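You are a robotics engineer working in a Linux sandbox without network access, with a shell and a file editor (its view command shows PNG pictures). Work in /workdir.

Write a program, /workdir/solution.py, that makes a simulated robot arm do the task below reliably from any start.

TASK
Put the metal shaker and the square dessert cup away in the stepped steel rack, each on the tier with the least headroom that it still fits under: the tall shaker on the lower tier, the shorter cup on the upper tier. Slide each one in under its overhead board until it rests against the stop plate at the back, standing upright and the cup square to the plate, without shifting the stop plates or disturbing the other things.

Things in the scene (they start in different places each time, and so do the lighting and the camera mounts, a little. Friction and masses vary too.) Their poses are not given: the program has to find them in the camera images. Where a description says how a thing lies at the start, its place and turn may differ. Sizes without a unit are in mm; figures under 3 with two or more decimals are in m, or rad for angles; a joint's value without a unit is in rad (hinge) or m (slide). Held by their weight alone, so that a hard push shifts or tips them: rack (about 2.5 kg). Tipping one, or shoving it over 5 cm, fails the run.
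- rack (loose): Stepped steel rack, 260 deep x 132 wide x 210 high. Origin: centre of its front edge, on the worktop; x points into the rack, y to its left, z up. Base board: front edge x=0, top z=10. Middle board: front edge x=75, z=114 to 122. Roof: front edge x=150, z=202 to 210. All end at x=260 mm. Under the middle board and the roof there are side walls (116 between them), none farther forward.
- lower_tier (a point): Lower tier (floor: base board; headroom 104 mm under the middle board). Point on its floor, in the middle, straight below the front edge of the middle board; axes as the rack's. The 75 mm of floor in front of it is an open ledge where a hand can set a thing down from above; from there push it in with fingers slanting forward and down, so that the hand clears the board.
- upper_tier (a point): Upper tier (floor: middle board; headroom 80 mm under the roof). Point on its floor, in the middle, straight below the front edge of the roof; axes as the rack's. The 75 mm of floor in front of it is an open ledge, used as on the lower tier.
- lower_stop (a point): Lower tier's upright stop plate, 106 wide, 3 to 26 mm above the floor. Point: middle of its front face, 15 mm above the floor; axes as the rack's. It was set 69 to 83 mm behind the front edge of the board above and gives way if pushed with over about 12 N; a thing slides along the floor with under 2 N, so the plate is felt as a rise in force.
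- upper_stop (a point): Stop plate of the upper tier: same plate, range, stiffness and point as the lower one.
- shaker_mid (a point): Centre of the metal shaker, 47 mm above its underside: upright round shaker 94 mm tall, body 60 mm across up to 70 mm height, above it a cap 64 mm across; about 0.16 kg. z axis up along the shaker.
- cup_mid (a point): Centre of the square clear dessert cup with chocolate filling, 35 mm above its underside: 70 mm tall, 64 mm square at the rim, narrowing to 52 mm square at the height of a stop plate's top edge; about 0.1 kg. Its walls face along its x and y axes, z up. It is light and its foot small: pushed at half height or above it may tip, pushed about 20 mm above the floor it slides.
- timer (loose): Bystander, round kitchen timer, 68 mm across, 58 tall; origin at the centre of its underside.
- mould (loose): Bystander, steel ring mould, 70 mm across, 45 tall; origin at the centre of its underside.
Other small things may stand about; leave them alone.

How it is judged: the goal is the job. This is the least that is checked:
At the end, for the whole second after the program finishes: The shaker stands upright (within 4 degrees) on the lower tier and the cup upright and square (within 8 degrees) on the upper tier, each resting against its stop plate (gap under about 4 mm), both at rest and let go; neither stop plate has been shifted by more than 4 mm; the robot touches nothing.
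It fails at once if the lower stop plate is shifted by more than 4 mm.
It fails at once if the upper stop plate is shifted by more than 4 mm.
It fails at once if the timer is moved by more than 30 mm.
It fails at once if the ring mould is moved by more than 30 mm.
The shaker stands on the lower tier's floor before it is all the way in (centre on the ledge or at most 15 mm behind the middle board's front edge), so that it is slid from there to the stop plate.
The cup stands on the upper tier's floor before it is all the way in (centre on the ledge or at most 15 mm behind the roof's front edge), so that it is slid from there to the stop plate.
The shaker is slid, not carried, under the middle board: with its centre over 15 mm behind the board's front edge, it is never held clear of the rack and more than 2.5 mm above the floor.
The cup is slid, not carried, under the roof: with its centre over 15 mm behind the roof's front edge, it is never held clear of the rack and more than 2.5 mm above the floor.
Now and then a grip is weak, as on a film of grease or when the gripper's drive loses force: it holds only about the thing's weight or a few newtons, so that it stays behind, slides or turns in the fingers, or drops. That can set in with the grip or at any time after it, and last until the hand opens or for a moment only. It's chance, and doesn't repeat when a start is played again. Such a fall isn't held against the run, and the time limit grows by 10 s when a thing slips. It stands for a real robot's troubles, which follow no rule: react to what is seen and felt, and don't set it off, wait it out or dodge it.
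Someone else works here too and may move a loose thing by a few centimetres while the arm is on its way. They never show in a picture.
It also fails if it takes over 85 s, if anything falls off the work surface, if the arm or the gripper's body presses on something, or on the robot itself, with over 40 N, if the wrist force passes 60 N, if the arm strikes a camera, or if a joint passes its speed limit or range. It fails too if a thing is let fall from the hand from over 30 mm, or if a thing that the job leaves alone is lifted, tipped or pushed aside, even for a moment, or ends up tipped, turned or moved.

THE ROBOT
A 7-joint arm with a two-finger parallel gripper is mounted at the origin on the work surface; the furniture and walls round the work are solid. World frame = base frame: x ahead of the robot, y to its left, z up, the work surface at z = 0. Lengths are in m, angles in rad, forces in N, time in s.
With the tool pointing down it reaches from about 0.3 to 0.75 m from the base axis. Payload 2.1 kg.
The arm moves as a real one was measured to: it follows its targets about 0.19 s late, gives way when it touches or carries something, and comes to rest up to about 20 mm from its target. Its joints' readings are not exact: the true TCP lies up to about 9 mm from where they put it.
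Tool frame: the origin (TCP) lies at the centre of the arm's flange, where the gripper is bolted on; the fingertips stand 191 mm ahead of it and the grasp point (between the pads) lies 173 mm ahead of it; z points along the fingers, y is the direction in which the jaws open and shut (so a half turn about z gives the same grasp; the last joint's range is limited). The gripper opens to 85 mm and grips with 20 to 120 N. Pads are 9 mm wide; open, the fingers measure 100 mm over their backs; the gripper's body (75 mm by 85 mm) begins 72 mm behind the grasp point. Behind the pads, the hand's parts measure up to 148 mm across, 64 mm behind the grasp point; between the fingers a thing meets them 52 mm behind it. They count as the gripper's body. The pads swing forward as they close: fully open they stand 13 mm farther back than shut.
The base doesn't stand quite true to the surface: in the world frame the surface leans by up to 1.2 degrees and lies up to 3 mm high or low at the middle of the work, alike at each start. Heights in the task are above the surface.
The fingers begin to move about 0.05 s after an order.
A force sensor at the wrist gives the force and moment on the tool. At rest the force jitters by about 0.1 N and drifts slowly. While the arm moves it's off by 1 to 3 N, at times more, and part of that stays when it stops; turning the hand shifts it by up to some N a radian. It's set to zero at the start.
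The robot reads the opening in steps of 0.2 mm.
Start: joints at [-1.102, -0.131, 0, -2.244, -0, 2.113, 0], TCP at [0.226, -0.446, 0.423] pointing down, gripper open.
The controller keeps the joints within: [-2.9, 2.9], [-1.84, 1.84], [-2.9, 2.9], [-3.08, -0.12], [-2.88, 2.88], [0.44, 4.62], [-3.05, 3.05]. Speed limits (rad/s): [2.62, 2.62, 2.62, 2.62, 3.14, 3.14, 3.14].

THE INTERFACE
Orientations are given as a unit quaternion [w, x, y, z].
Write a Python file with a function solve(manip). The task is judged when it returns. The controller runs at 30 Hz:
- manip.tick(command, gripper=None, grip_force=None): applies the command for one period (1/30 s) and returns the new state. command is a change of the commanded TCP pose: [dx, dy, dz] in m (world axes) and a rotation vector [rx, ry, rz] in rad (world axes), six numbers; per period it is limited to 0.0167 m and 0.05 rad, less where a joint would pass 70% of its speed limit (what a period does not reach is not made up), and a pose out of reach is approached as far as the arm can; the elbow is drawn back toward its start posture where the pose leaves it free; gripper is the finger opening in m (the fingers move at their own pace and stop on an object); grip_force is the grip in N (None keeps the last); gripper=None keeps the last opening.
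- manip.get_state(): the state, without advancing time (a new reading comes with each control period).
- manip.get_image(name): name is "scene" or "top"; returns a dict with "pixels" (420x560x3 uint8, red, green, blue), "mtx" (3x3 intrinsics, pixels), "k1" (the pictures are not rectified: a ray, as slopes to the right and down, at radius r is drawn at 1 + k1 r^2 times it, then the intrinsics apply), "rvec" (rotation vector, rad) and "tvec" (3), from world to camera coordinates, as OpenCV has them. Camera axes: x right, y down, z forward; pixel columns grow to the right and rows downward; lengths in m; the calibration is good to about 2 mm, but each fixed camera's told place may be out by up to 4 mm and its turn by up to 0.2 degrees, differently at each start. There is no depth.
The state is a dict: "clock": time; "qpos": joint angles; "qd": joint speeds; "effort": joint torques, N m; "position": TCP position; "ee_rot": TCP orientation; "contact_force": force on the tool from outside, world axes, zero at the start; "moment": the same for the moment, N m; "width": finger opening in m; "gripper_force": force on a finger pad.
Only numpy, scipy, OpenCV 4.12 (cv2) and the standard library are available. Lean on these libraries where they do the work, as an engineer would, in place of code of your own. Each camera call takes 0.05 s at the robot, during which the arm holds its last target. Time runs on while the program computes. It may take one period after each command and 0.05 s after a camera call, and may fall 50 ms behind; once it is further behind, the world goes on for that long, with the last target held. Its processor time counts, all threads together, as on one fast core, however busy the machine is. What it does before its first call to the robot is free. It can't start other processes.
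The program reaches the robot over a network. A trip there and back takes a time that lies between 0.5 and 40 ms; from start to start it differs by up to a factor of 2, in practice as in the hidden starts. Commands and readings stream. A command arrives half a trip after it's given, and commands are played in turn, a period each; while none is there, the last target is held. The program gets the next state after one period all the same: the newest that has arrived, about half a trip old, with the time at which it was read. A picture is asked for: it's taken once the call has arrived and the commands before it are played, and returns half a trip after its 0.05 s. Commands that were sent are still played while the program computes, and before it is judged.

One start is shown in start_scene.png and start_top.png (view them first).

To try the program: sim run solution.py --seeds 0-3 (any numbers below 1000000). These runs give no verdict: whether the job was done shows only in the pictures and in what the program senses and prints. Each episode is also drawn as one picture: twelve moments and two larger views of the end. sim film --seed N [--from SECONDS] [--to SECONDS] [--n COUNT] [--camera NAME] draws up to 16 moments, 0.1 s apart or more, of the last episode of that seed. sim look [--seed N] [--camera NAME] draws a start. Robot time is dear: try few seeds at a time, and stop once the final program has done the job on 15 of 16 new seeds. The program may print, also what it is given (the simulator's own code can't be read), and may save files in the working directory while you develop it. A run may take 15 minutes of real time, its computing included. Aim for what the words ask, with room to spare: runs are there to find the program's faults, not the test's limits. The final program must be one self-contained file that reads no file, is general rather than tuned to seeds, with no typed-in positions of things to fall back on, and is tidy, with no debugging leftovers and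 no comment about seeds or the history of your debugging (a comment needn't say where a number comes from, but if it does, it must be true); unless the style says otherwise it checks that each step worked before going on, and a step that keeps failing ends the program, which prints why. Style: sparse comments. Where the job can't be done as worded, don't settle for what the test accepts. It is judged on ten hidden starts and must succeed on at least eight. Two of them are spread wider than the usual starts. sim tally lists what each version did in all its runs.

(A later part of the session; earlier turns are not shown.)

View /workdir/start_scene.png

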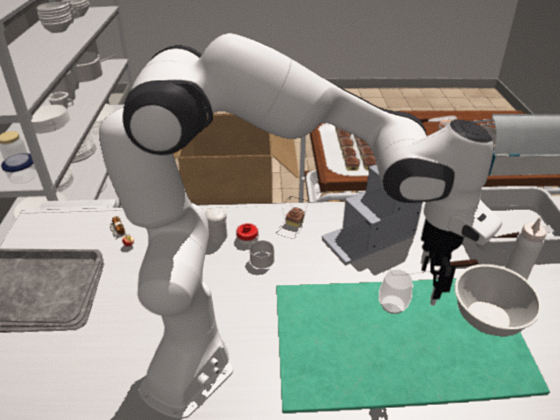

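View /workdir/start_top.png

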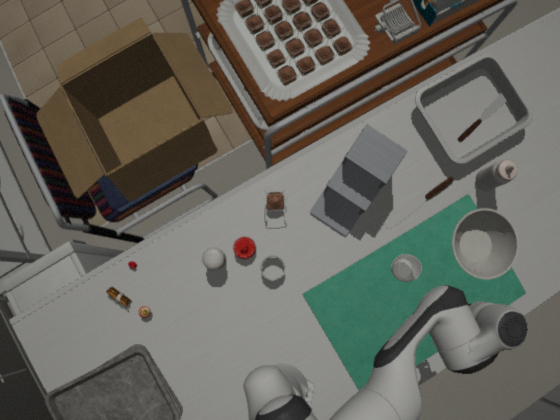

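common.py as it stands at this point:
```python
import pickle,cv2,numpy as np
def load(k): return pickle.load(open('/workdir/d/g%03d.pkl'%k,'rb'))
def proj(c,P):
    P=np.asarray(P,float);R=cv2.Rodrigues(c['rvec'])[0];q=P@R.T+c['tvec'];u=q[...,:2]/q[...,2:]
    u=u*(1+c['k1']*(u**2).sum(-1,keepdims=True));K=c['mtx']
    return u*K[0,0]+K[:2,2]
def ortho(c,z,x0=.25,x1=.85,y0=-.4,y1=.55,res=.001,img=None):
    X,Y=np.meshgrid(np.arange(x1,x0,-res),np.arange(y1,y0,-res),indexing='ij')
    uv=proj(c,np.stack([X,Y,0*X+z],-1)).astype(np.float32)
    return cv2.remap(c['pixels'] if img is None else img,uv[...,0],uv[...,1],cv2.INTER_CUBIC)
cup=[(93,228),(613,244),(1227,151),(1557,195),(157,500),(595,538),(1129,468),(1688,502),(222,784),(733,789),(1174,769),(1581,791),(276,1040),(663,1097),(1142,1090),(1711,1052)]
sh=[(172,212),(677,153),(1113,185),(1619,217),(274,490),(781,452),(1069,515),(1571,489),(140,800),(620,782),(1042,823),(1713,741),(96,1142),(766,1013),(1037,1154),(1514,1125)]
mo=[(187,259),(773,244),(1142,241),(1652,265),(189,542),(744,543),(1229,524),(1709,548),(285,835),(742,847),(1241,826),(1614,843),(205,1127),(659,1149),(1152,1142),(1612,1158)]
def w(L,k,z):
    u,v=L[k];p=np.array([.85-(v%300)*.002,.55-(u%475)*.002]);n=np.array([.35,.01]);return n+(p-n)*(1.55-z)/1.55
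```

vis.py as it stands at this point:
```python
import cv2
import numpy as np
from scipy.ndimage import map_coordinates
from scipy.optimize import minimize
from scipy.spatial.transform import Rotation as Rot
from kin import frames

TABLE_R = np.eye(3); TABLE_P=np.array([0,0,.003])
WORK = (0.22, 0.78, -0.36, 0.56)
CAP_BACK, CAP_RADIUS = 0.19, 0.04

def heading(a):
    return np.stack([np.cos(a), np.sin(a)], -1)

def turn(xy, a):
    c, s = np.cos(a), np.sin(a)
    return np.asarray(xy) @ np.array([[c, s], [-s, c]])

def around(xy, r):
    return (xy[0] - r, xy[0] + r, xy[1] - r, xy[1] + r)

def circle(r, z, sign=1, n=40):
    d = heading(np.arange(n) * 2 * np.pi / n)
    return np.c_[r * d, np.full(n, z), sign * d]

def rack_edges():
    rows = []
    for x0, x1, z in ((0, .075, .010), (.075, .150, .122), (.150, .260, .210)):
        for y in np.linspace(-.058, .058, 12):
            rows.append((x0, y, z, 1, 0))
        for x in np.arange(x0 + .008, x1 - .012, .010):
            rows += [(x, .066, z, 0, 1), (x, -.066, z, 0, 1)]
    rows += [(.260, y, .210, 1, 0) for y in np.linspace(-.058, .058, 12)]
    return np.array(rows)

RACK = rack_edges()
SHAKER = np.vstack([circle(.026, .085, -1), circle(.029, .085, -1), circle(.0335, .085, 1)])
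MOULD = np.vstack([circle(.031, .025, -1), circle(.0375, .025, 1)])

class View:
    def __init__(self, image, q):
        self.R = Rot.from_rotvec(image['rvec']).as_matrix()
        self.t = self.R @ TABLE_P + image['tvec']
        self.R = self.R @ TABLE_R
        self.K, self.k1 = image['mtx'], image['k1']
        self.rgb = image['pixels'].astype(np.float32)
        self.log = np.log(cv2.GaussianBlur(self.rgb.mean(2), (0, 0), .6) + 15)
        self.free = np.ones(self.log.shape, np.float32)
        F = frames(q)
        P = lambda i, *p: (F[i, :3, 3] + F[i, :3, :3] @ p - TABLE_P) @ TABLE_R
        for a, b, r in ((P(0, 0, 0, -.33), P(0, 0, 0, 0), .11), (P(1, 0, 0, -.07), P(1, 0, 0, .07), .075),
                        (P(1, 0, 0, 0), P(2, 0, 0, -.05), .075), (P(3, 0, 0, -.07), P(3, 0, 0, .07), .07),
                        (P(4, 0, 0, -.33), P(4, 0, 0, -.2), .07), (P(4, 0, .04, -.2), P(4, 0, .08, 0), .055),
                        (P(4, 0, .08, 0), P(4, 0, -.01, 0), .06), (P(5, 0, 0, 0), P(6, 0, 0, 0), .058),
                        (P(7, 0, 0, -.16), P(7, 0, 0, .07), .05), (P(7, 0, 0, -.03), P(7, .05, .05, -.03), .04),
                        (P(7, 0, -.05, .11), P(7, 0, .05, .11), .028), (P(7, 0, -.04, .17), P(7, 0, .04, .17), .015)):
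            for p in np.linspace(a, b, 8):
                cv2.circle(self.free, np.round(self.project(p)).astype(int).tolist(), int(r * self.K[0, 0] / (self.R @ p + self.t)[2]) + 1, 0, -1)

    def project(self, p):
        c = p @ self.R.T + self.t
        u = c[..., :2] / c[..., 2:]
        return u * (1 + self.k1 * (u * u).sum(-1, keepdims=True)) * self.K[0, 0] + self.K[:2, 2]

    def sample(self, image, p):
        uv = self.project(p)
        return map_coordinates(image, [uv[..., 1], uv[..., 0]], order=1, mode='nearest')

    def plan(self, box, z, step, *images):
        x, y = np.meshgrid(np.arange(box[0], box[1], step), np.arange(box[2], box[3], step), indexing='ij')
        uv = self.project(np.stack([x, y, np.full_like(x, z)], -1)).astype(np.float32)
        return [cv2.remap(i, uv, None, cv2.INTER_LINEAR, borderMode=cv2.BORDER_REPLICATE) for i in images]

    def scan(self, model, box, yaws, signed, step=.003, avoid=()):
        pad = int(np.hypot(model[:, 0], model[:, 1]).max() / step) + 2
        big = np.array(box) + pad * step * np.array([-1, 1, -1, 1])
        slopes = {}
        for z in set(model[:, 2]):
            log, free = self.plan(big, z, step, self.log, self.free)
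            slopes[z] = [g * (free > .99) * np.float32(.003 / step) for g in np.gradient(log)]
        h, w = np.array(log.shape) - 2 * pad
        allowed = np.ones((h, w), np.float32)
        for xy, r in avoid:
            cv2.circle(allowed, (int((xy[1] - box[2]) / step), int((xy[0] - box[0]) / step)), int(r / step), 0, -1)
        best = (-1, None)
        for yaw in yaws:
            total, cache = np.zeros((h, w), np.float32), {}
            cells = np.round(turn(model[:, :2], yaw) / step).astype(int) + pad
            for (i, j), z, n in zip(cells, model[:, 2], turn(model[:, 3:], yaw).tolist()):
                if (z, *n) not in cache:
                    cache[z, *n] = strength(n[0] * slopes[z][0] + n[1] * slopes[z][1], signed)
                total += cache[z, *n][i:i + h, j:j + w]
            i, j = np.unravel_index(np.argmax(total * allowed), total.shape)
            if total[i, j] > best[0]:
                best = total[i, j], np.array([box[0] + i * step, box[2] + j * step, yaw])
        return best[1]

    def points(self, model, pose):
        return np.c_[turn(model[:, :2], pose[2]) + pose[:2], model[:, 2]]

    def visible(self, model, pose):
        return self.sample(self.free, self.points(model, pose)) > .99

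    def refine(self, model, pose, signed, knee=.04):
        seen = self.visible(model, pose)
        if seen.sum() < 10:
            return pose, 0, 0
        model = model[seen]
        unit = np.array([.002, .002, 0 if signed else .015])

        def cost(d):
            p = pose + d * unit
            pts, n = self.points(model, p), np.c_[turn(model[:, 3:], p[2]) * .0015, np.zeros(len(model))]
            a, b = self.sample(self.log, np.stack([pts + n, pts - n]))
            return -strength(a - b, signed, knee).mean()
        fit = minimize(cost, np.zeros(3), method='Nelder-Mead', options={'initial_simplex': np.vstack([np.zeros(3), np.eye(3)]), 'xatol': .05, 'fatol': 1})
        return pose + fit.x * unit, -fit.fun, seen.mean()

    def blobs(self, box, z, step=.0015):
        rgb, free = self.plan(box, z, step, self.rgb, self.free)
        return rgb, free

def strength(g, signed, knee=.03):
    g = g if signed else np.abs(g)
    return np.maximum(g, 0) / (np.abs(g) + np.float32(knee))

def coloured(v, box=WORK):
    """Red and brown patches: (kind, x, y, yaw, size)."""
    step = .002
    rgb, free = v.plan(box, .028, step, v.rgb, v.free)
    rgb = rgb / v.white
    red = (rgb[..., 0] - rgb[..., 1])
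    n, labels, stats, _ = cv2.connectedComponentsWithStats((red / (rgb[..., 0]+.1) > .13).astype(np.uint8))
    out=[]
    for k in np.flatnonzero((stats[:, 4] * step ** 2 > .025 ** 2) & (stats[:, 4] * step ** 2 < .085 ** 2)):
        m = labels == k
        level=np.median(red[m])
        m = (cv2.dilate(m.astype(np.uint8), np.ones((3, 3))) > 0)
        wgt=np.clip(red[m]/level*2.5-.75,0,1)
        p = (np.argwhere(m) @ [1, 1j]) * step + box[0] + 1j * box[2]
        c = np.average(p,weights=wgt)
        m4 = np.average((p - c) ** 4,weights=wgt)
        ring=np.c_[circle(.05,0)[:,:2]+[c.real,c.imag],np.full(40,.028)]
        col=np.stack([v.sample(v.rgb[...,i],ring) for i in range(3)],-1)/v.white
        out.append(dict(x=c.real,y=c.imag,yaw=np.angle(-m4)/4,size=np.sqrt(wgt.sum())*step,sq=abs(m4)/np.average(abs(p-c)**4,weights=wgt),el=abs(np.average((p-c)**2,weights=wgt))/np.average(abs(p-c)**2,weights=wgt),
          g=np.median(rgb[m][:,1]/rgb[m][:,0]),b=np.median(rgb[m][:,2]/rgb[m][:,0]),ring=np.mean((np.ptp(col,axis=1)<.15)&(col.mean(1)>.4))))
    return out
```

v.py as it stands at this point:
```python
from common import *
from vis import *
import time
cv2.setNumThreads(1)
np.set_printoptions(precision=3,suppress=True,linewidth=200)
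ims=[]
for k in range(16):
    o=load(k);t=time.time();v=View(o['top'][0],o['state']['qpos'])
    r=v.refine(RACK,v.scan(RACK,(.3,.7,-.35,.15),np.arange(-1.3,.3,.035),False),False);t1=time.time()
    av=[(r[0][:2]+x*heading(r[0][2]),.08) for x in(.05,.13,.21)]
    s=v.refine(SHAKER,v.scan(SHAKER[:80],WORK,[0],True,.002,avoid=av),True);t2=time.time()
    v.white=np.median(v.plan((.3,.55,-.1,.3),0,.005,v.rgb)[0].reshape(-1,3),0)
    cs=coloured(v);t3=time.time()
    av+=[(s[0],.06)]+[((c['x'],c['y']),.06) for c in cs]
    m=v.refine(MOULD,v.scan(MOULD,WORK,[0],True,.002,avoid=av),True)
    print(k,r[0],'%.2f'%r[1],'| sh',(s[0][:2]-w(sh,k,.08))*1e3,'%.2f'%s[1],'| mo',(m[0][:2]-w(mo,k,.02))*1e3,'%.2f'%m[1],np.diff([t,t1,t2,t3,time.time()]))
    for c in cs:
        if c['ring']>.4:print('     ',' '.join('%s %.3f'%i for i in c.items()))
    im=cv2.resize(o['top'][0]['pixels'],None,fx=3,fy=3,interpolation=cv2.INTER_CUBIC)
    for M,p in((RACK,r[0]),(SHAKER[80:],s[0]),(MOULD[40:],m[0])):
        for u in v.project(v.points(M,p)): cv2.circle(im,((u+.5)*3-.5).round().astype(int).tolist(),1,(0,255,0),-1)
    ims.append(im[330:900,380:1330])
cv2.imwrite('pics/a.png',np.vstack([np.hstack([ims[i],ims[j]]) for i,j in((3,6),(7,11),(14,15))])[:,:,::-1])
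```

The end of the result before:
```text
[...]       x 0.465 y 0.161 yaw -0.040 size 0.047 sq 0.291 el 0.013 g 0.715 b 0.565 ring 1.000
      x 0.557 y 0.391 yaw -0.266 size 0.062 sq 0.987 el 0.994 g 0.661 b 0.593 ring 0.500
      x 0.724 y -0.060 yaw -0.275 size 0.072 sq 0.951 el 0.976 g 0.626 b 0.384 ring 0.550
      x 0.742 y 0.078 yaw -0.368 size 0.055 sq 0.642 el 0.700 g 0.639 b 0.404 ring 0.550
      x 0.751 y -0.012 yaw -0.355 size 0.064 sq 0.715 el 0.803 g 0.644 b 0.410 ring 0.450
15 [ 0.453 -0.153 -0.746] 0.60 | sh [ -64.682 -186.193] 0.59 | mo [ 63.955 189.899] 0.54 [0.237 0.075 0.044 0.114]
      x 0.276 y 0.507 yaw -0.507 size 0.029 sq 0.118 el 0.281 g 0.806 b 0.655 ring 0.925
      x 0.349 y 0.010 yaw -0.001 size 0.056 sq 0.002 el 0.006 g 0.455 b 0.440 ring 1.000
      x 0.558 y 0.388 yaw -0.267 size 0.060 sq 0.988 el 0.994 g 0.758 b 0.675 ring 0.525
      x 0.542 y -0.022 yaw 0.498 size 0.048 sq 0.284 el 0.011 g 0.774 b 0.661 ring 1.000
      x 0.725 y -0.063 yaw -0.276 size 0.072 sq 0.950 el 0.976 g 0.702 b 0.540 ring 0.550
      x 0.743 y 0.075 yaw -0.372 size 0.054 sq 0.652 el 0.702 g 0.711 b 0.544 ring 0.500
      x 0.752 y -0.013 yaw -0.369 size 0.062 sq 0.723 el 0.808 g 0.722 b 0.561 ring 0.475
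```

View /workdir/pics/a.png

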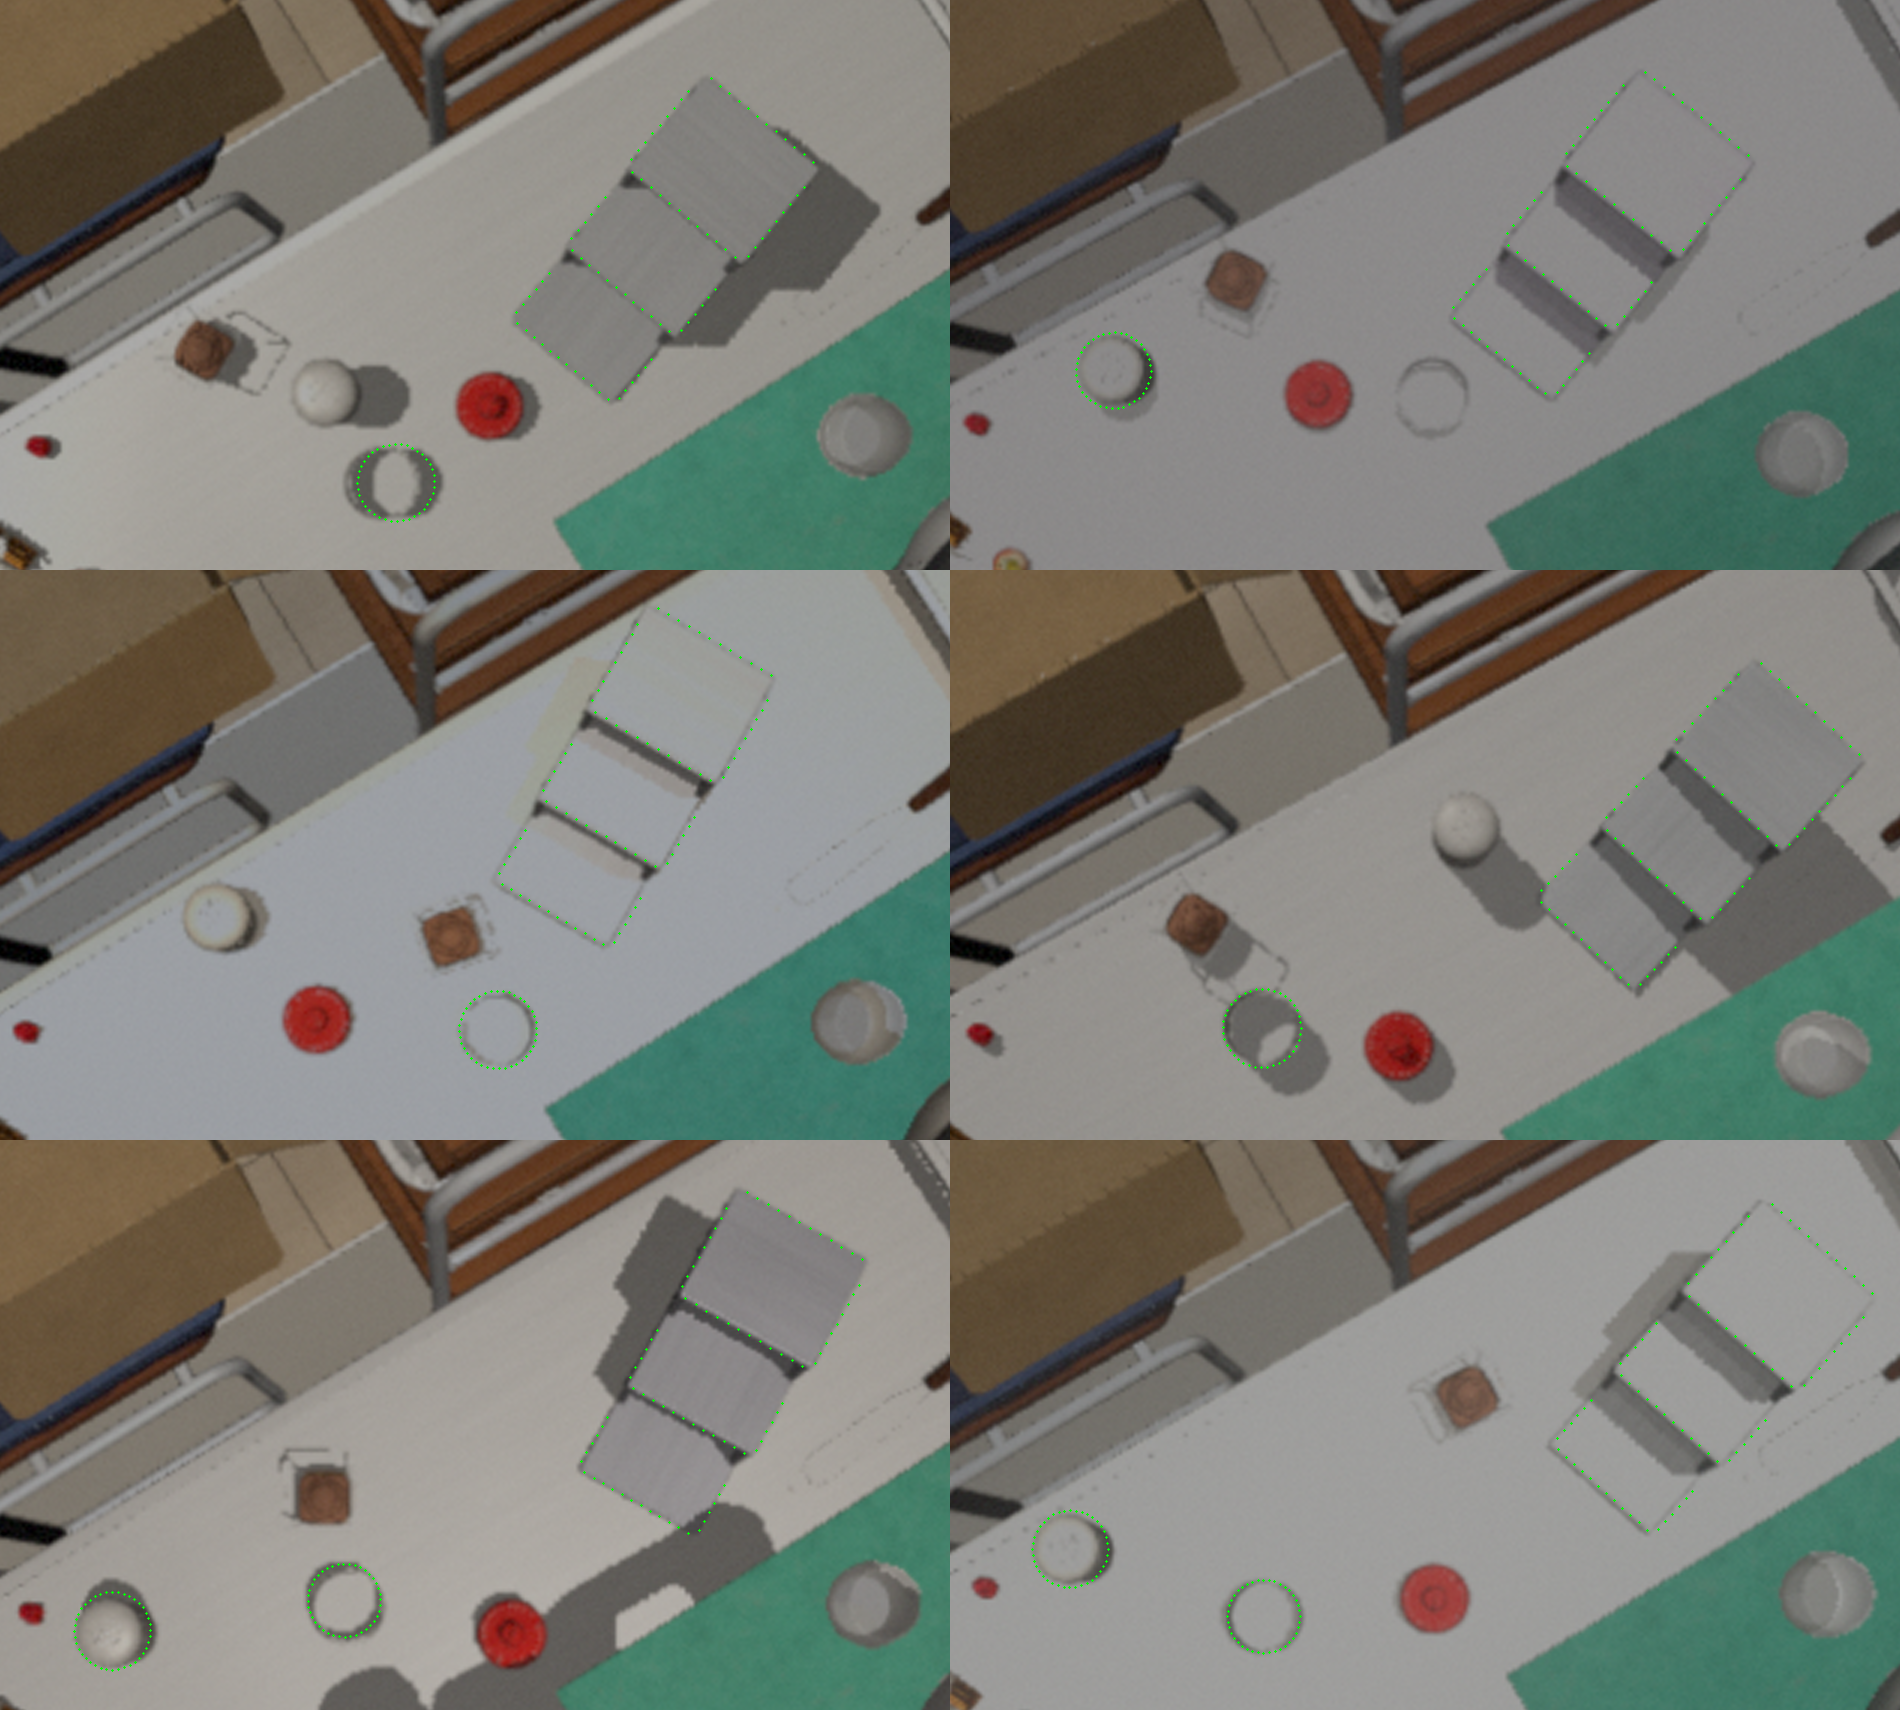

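```bash
cd /workdir; python3 - <<'E'
s=open('vis.py').read()
s=s.replace("def scan(self, model, box, yaws, signed, step=.003, avoid=()):","def scan(self, model, box, yaws, signed, step=.003, avoid=(), knee=.03):")
s=s.replace("slopes[z][1], signed)","slopes[z][1], signed, knee)")
s=s.replace("        for xy, r in avoid:","""        if signed:
            rgb = self.plan(big, z, step, self.rgb)[0] / self.white
            plain = ((np.ptp(rgb, axis=2) < .2) & (rgb.mean(2) > .4)).astype(np.float32)
            allowed = (cv2.blur(plain, (int(.05 / step),) * 2) > .9)[pad:-pad, pad:-pad].astype(np.float32)
        for xy, r in avoid:""")
s=s.replace("            if total[i, j] > best[0]:","            self.total=total*allowed/len(model)\n            if total[i, j] > best[0]:")
open('vis.py','w').write(s)
E
cat > v.py <<'E'
from common import *
from vis import *
np.set_printoptions(precision=2,suppress=True,linewidth=200)
for name,M,knee in(('a',np.vstack([circle(r,.085,-1) for r in(.023,.026)]),.01),('b',np.vstack([circle(r,.085,-1) for r in(.0245,.0275)]+[circle(.0335,.085,1)]),.012),('c',np.vstack([circle(r,.085,-1) for r in(.026,)]),.012)):
  out=[]
  for k in range(16):
    o=load(k);v=View(o['top'][0],o['state']['qpos'])
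    v.white=np.median(v.plan((.3,.55,-.1,.3),0,.005,v.rgb)[0].reshape(-1,3),0)
    p=w(sh,k,.08);v.scan(M,around(p,.008),[0],True,.002,knee=knee);a=v.total.max()
    v.scan(M,around(w(mo,k,.08),.02),[0],True,.002,knee=knee);m=v.total.max()
    q=v.scan(M,WORK,[0],True,.002,avoid=[(p,.03),(w(mo,k,.08),.03)],knee=knee);out.append((a,m,v.total.max(),*q[:2]))
  print(name);print(np.array(out).T)
# wrist cap
log,ims=pickle.load(open('e1.pkl','rb'))
tiles=[]
for k,o in enumerate([load(k) for k in range(16)]+[ims[i] for i in(0,1,2,3,6,7)]):
    v=View(o['top'][0],o['state']['qpos']);F=frames(o['state']['qpos'])[7];c=F[:3,3]-.19*F[:3,2]-TABLE_P
    best=[]
    for r in np.arange(.036,.046,.001):
        M=circle(r,c[2],1);v.free[:]=1
        p,sc,_=v.refine(M,np.r_[c[:2],0],True,.3);best.append((sc,r*1e3,*(p[:2]-c[:2])*1e3))
    print(k,c,np.array(max(best)))
    tiles.append(cv2.resize(v.plan(around(c,.06),c[2],.0005,v.rgb)[0],(240,240))*1.4)
tiles+=[tiles[0]*0]*2
cv2.imwrite('pics/a.png',np.vstack([np.hstack(tiles[i:i+8]) for i in(0,8,16)])[:,:,::-1])
E
OMP_NUM_THREADS=1 python3 v.py
```

View /workdir/pics/a.png

```text
a
[[ 0.85  0.85  0.87  0.86  0.81  0.83  0.79  0.81  0.86  0.85  0.83  0.82  0.86  0.85  0.86  0.78]
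 [ 0.75  0.7   0.55  0.9   0.54  0.59  0.55  0.59  0.54  0.68  0.7   0.46  0.58  0.74  0.8   0.65]
 [ 0.63  0.82  0.86  0.71  0.77  0.63  0.62  0.69  0.7   0.64  0.6   0.72  0.62  0.71  0.84  0.64]
 [ 0.35  0.35  0.35  0.35  0.34  0.34  0.48  0.35  0.35  0.35  0.34  0.34  0.34  0.35  0.35  0.35]
 [-0.34 -0.34 -0.35 -0.34 -0.34 -0.35  0.44 -0.35 -0.34 -0.34 -0.35 -0.34 -0.35 -0.34 -0.34 -0.35]]
b
[[ 0.84  0.82  0.84  0.84  0.84  0.85  0.78  0.83  0.87  0.85  0.81  0.79  0.85  0.85  0.77  0.76]
 [ 0.84  0.84  0.73  0.79  0.68  0.66  0.58  0.72  0.66  0.73  0.78  0.46  0.74  0.77  0.85  0.79]
 [ 0.54  0.64  0.81  0.56  0.67  0.49  0.46  0.58  0.73  0.52  0.51  0.53  0.52  0.61  0.68  0.47]
 [ 0.56  0.35  0.35  0.56  0.34  0.47  0.35  0.35  0.35  0.35  0.56  0.34  0.56  0.35  0.35  0.47]
 [ 0.24 -0.34 -0.35  0.24 -0.34  0.45 -0.34 -0.34 -0.34 -0.34  0.24 -0.34  0.24 -0.34 -0.34  0.44]]
c
[[ 0.86  0.84  0.85  0.85  0.85  0.85  0.83  0.84  0.87  0.86  0.83  0.83  0.86  0.84  0.86  0.83]
 [ 0.85  0.84  0.74  0.89  0.72  0.7   0.68  0.73  0.69  0.79  0.83  0.47  0.75  0.78  0.89  0.8 ]
 [ 0.73  0.86  0.89  0.8   0.82  0.68  0.62  0.75  0.74  0.64  0.63  0.8   0.65  0.74  0.88  0.66]
 [ 0.35  0.35  0.35  0.35  0.34  0.35  0.43  0.35  0.35  0.35  0.34  0.34  0.34  0.35  0.35  0.35]
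 [-0.34 -0.34 -0.35 -0.34 -0.34 -0.36  0.54 -0.34 -0.34 -0.34 -0.34 -0.34 -0.35 -0.34 -0.34 -0.36]]
0 [ 0.23 -0.45  0.61] [ 0.29 36.   -0.39  5.34]
1 [ 0.23 -0.45  0.61] [ 0.31 36.    3.08  0.79]
2 [ 0.23 -0.45  0.61] [ 0.3  36.    1.68 -3.23]
3 [ 0.23 -0.45  0.61] [ 0.29 36.    4.05  0.37]
4 [ 0.23 -0.45  0.61] [ 0.29 36.   -2.88  3.98]
5 [ 0.23 -0.45  0.61] [ 0.26 36.    0.41  1.88]
6 [ 0.23 -0.45  0.61] [ 0.28 36.    2.16 -2.05]
7 [ 0.23 -0.45  0.61] [ 0.28 36.    0.4  -0.87]
8 [ 0.23 -0.45  0.61] [ 0.28 36.    3.18  0.52]
9 [ 0.23 -0.45  0.61] [ 0.28 36.    5.1   2.35]
10 [ 0.23 -0.45  0.61] [ 0.28 36.    1.57  2.25]
11 [ 0.23 -0.45  0.61] [ 0.31 36.   -3.26 -0.26]
12 [ 0.23 -0.45  0.61] [ 0.28 36.   -1.21  3.9 ]
13 [ 0.23 -0.45  0.61] [ 0.29 36.    1.22  0.84]
14 [ 0.23 -0.45  0.61] [ 0.27 36.    0.9   3.71]
15 [ 0.23 -0.45  0.61] [ 0.25 36.    0.46  1.98]
16 [ 0.23 -0.45  0.61] [ 0.28 36.   -1.21  3.9 ]
17 [ 0.41 -0.1   0.64] [ 0.34 36.    1.01 -0.49]
18 [0.48 0.2  0.52] [  0.29  42.    -9.26 -10.26]
19 [0.48 0.2  0.4 ] [ 0.26 36.    1.57  0.81]
20 [ 0.41 -0.07  0.44] [ 0.37 36.   -1.59 -3.26]
21 [0.58 0.13 0.38] [ 0.31 36.   -4.61  1.78]
[ WARN:0@9.915] global loadsave.cpp:1063 imwrite_ Unsupported depth image for selected encoder is fallbacked to CV_8U.
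```

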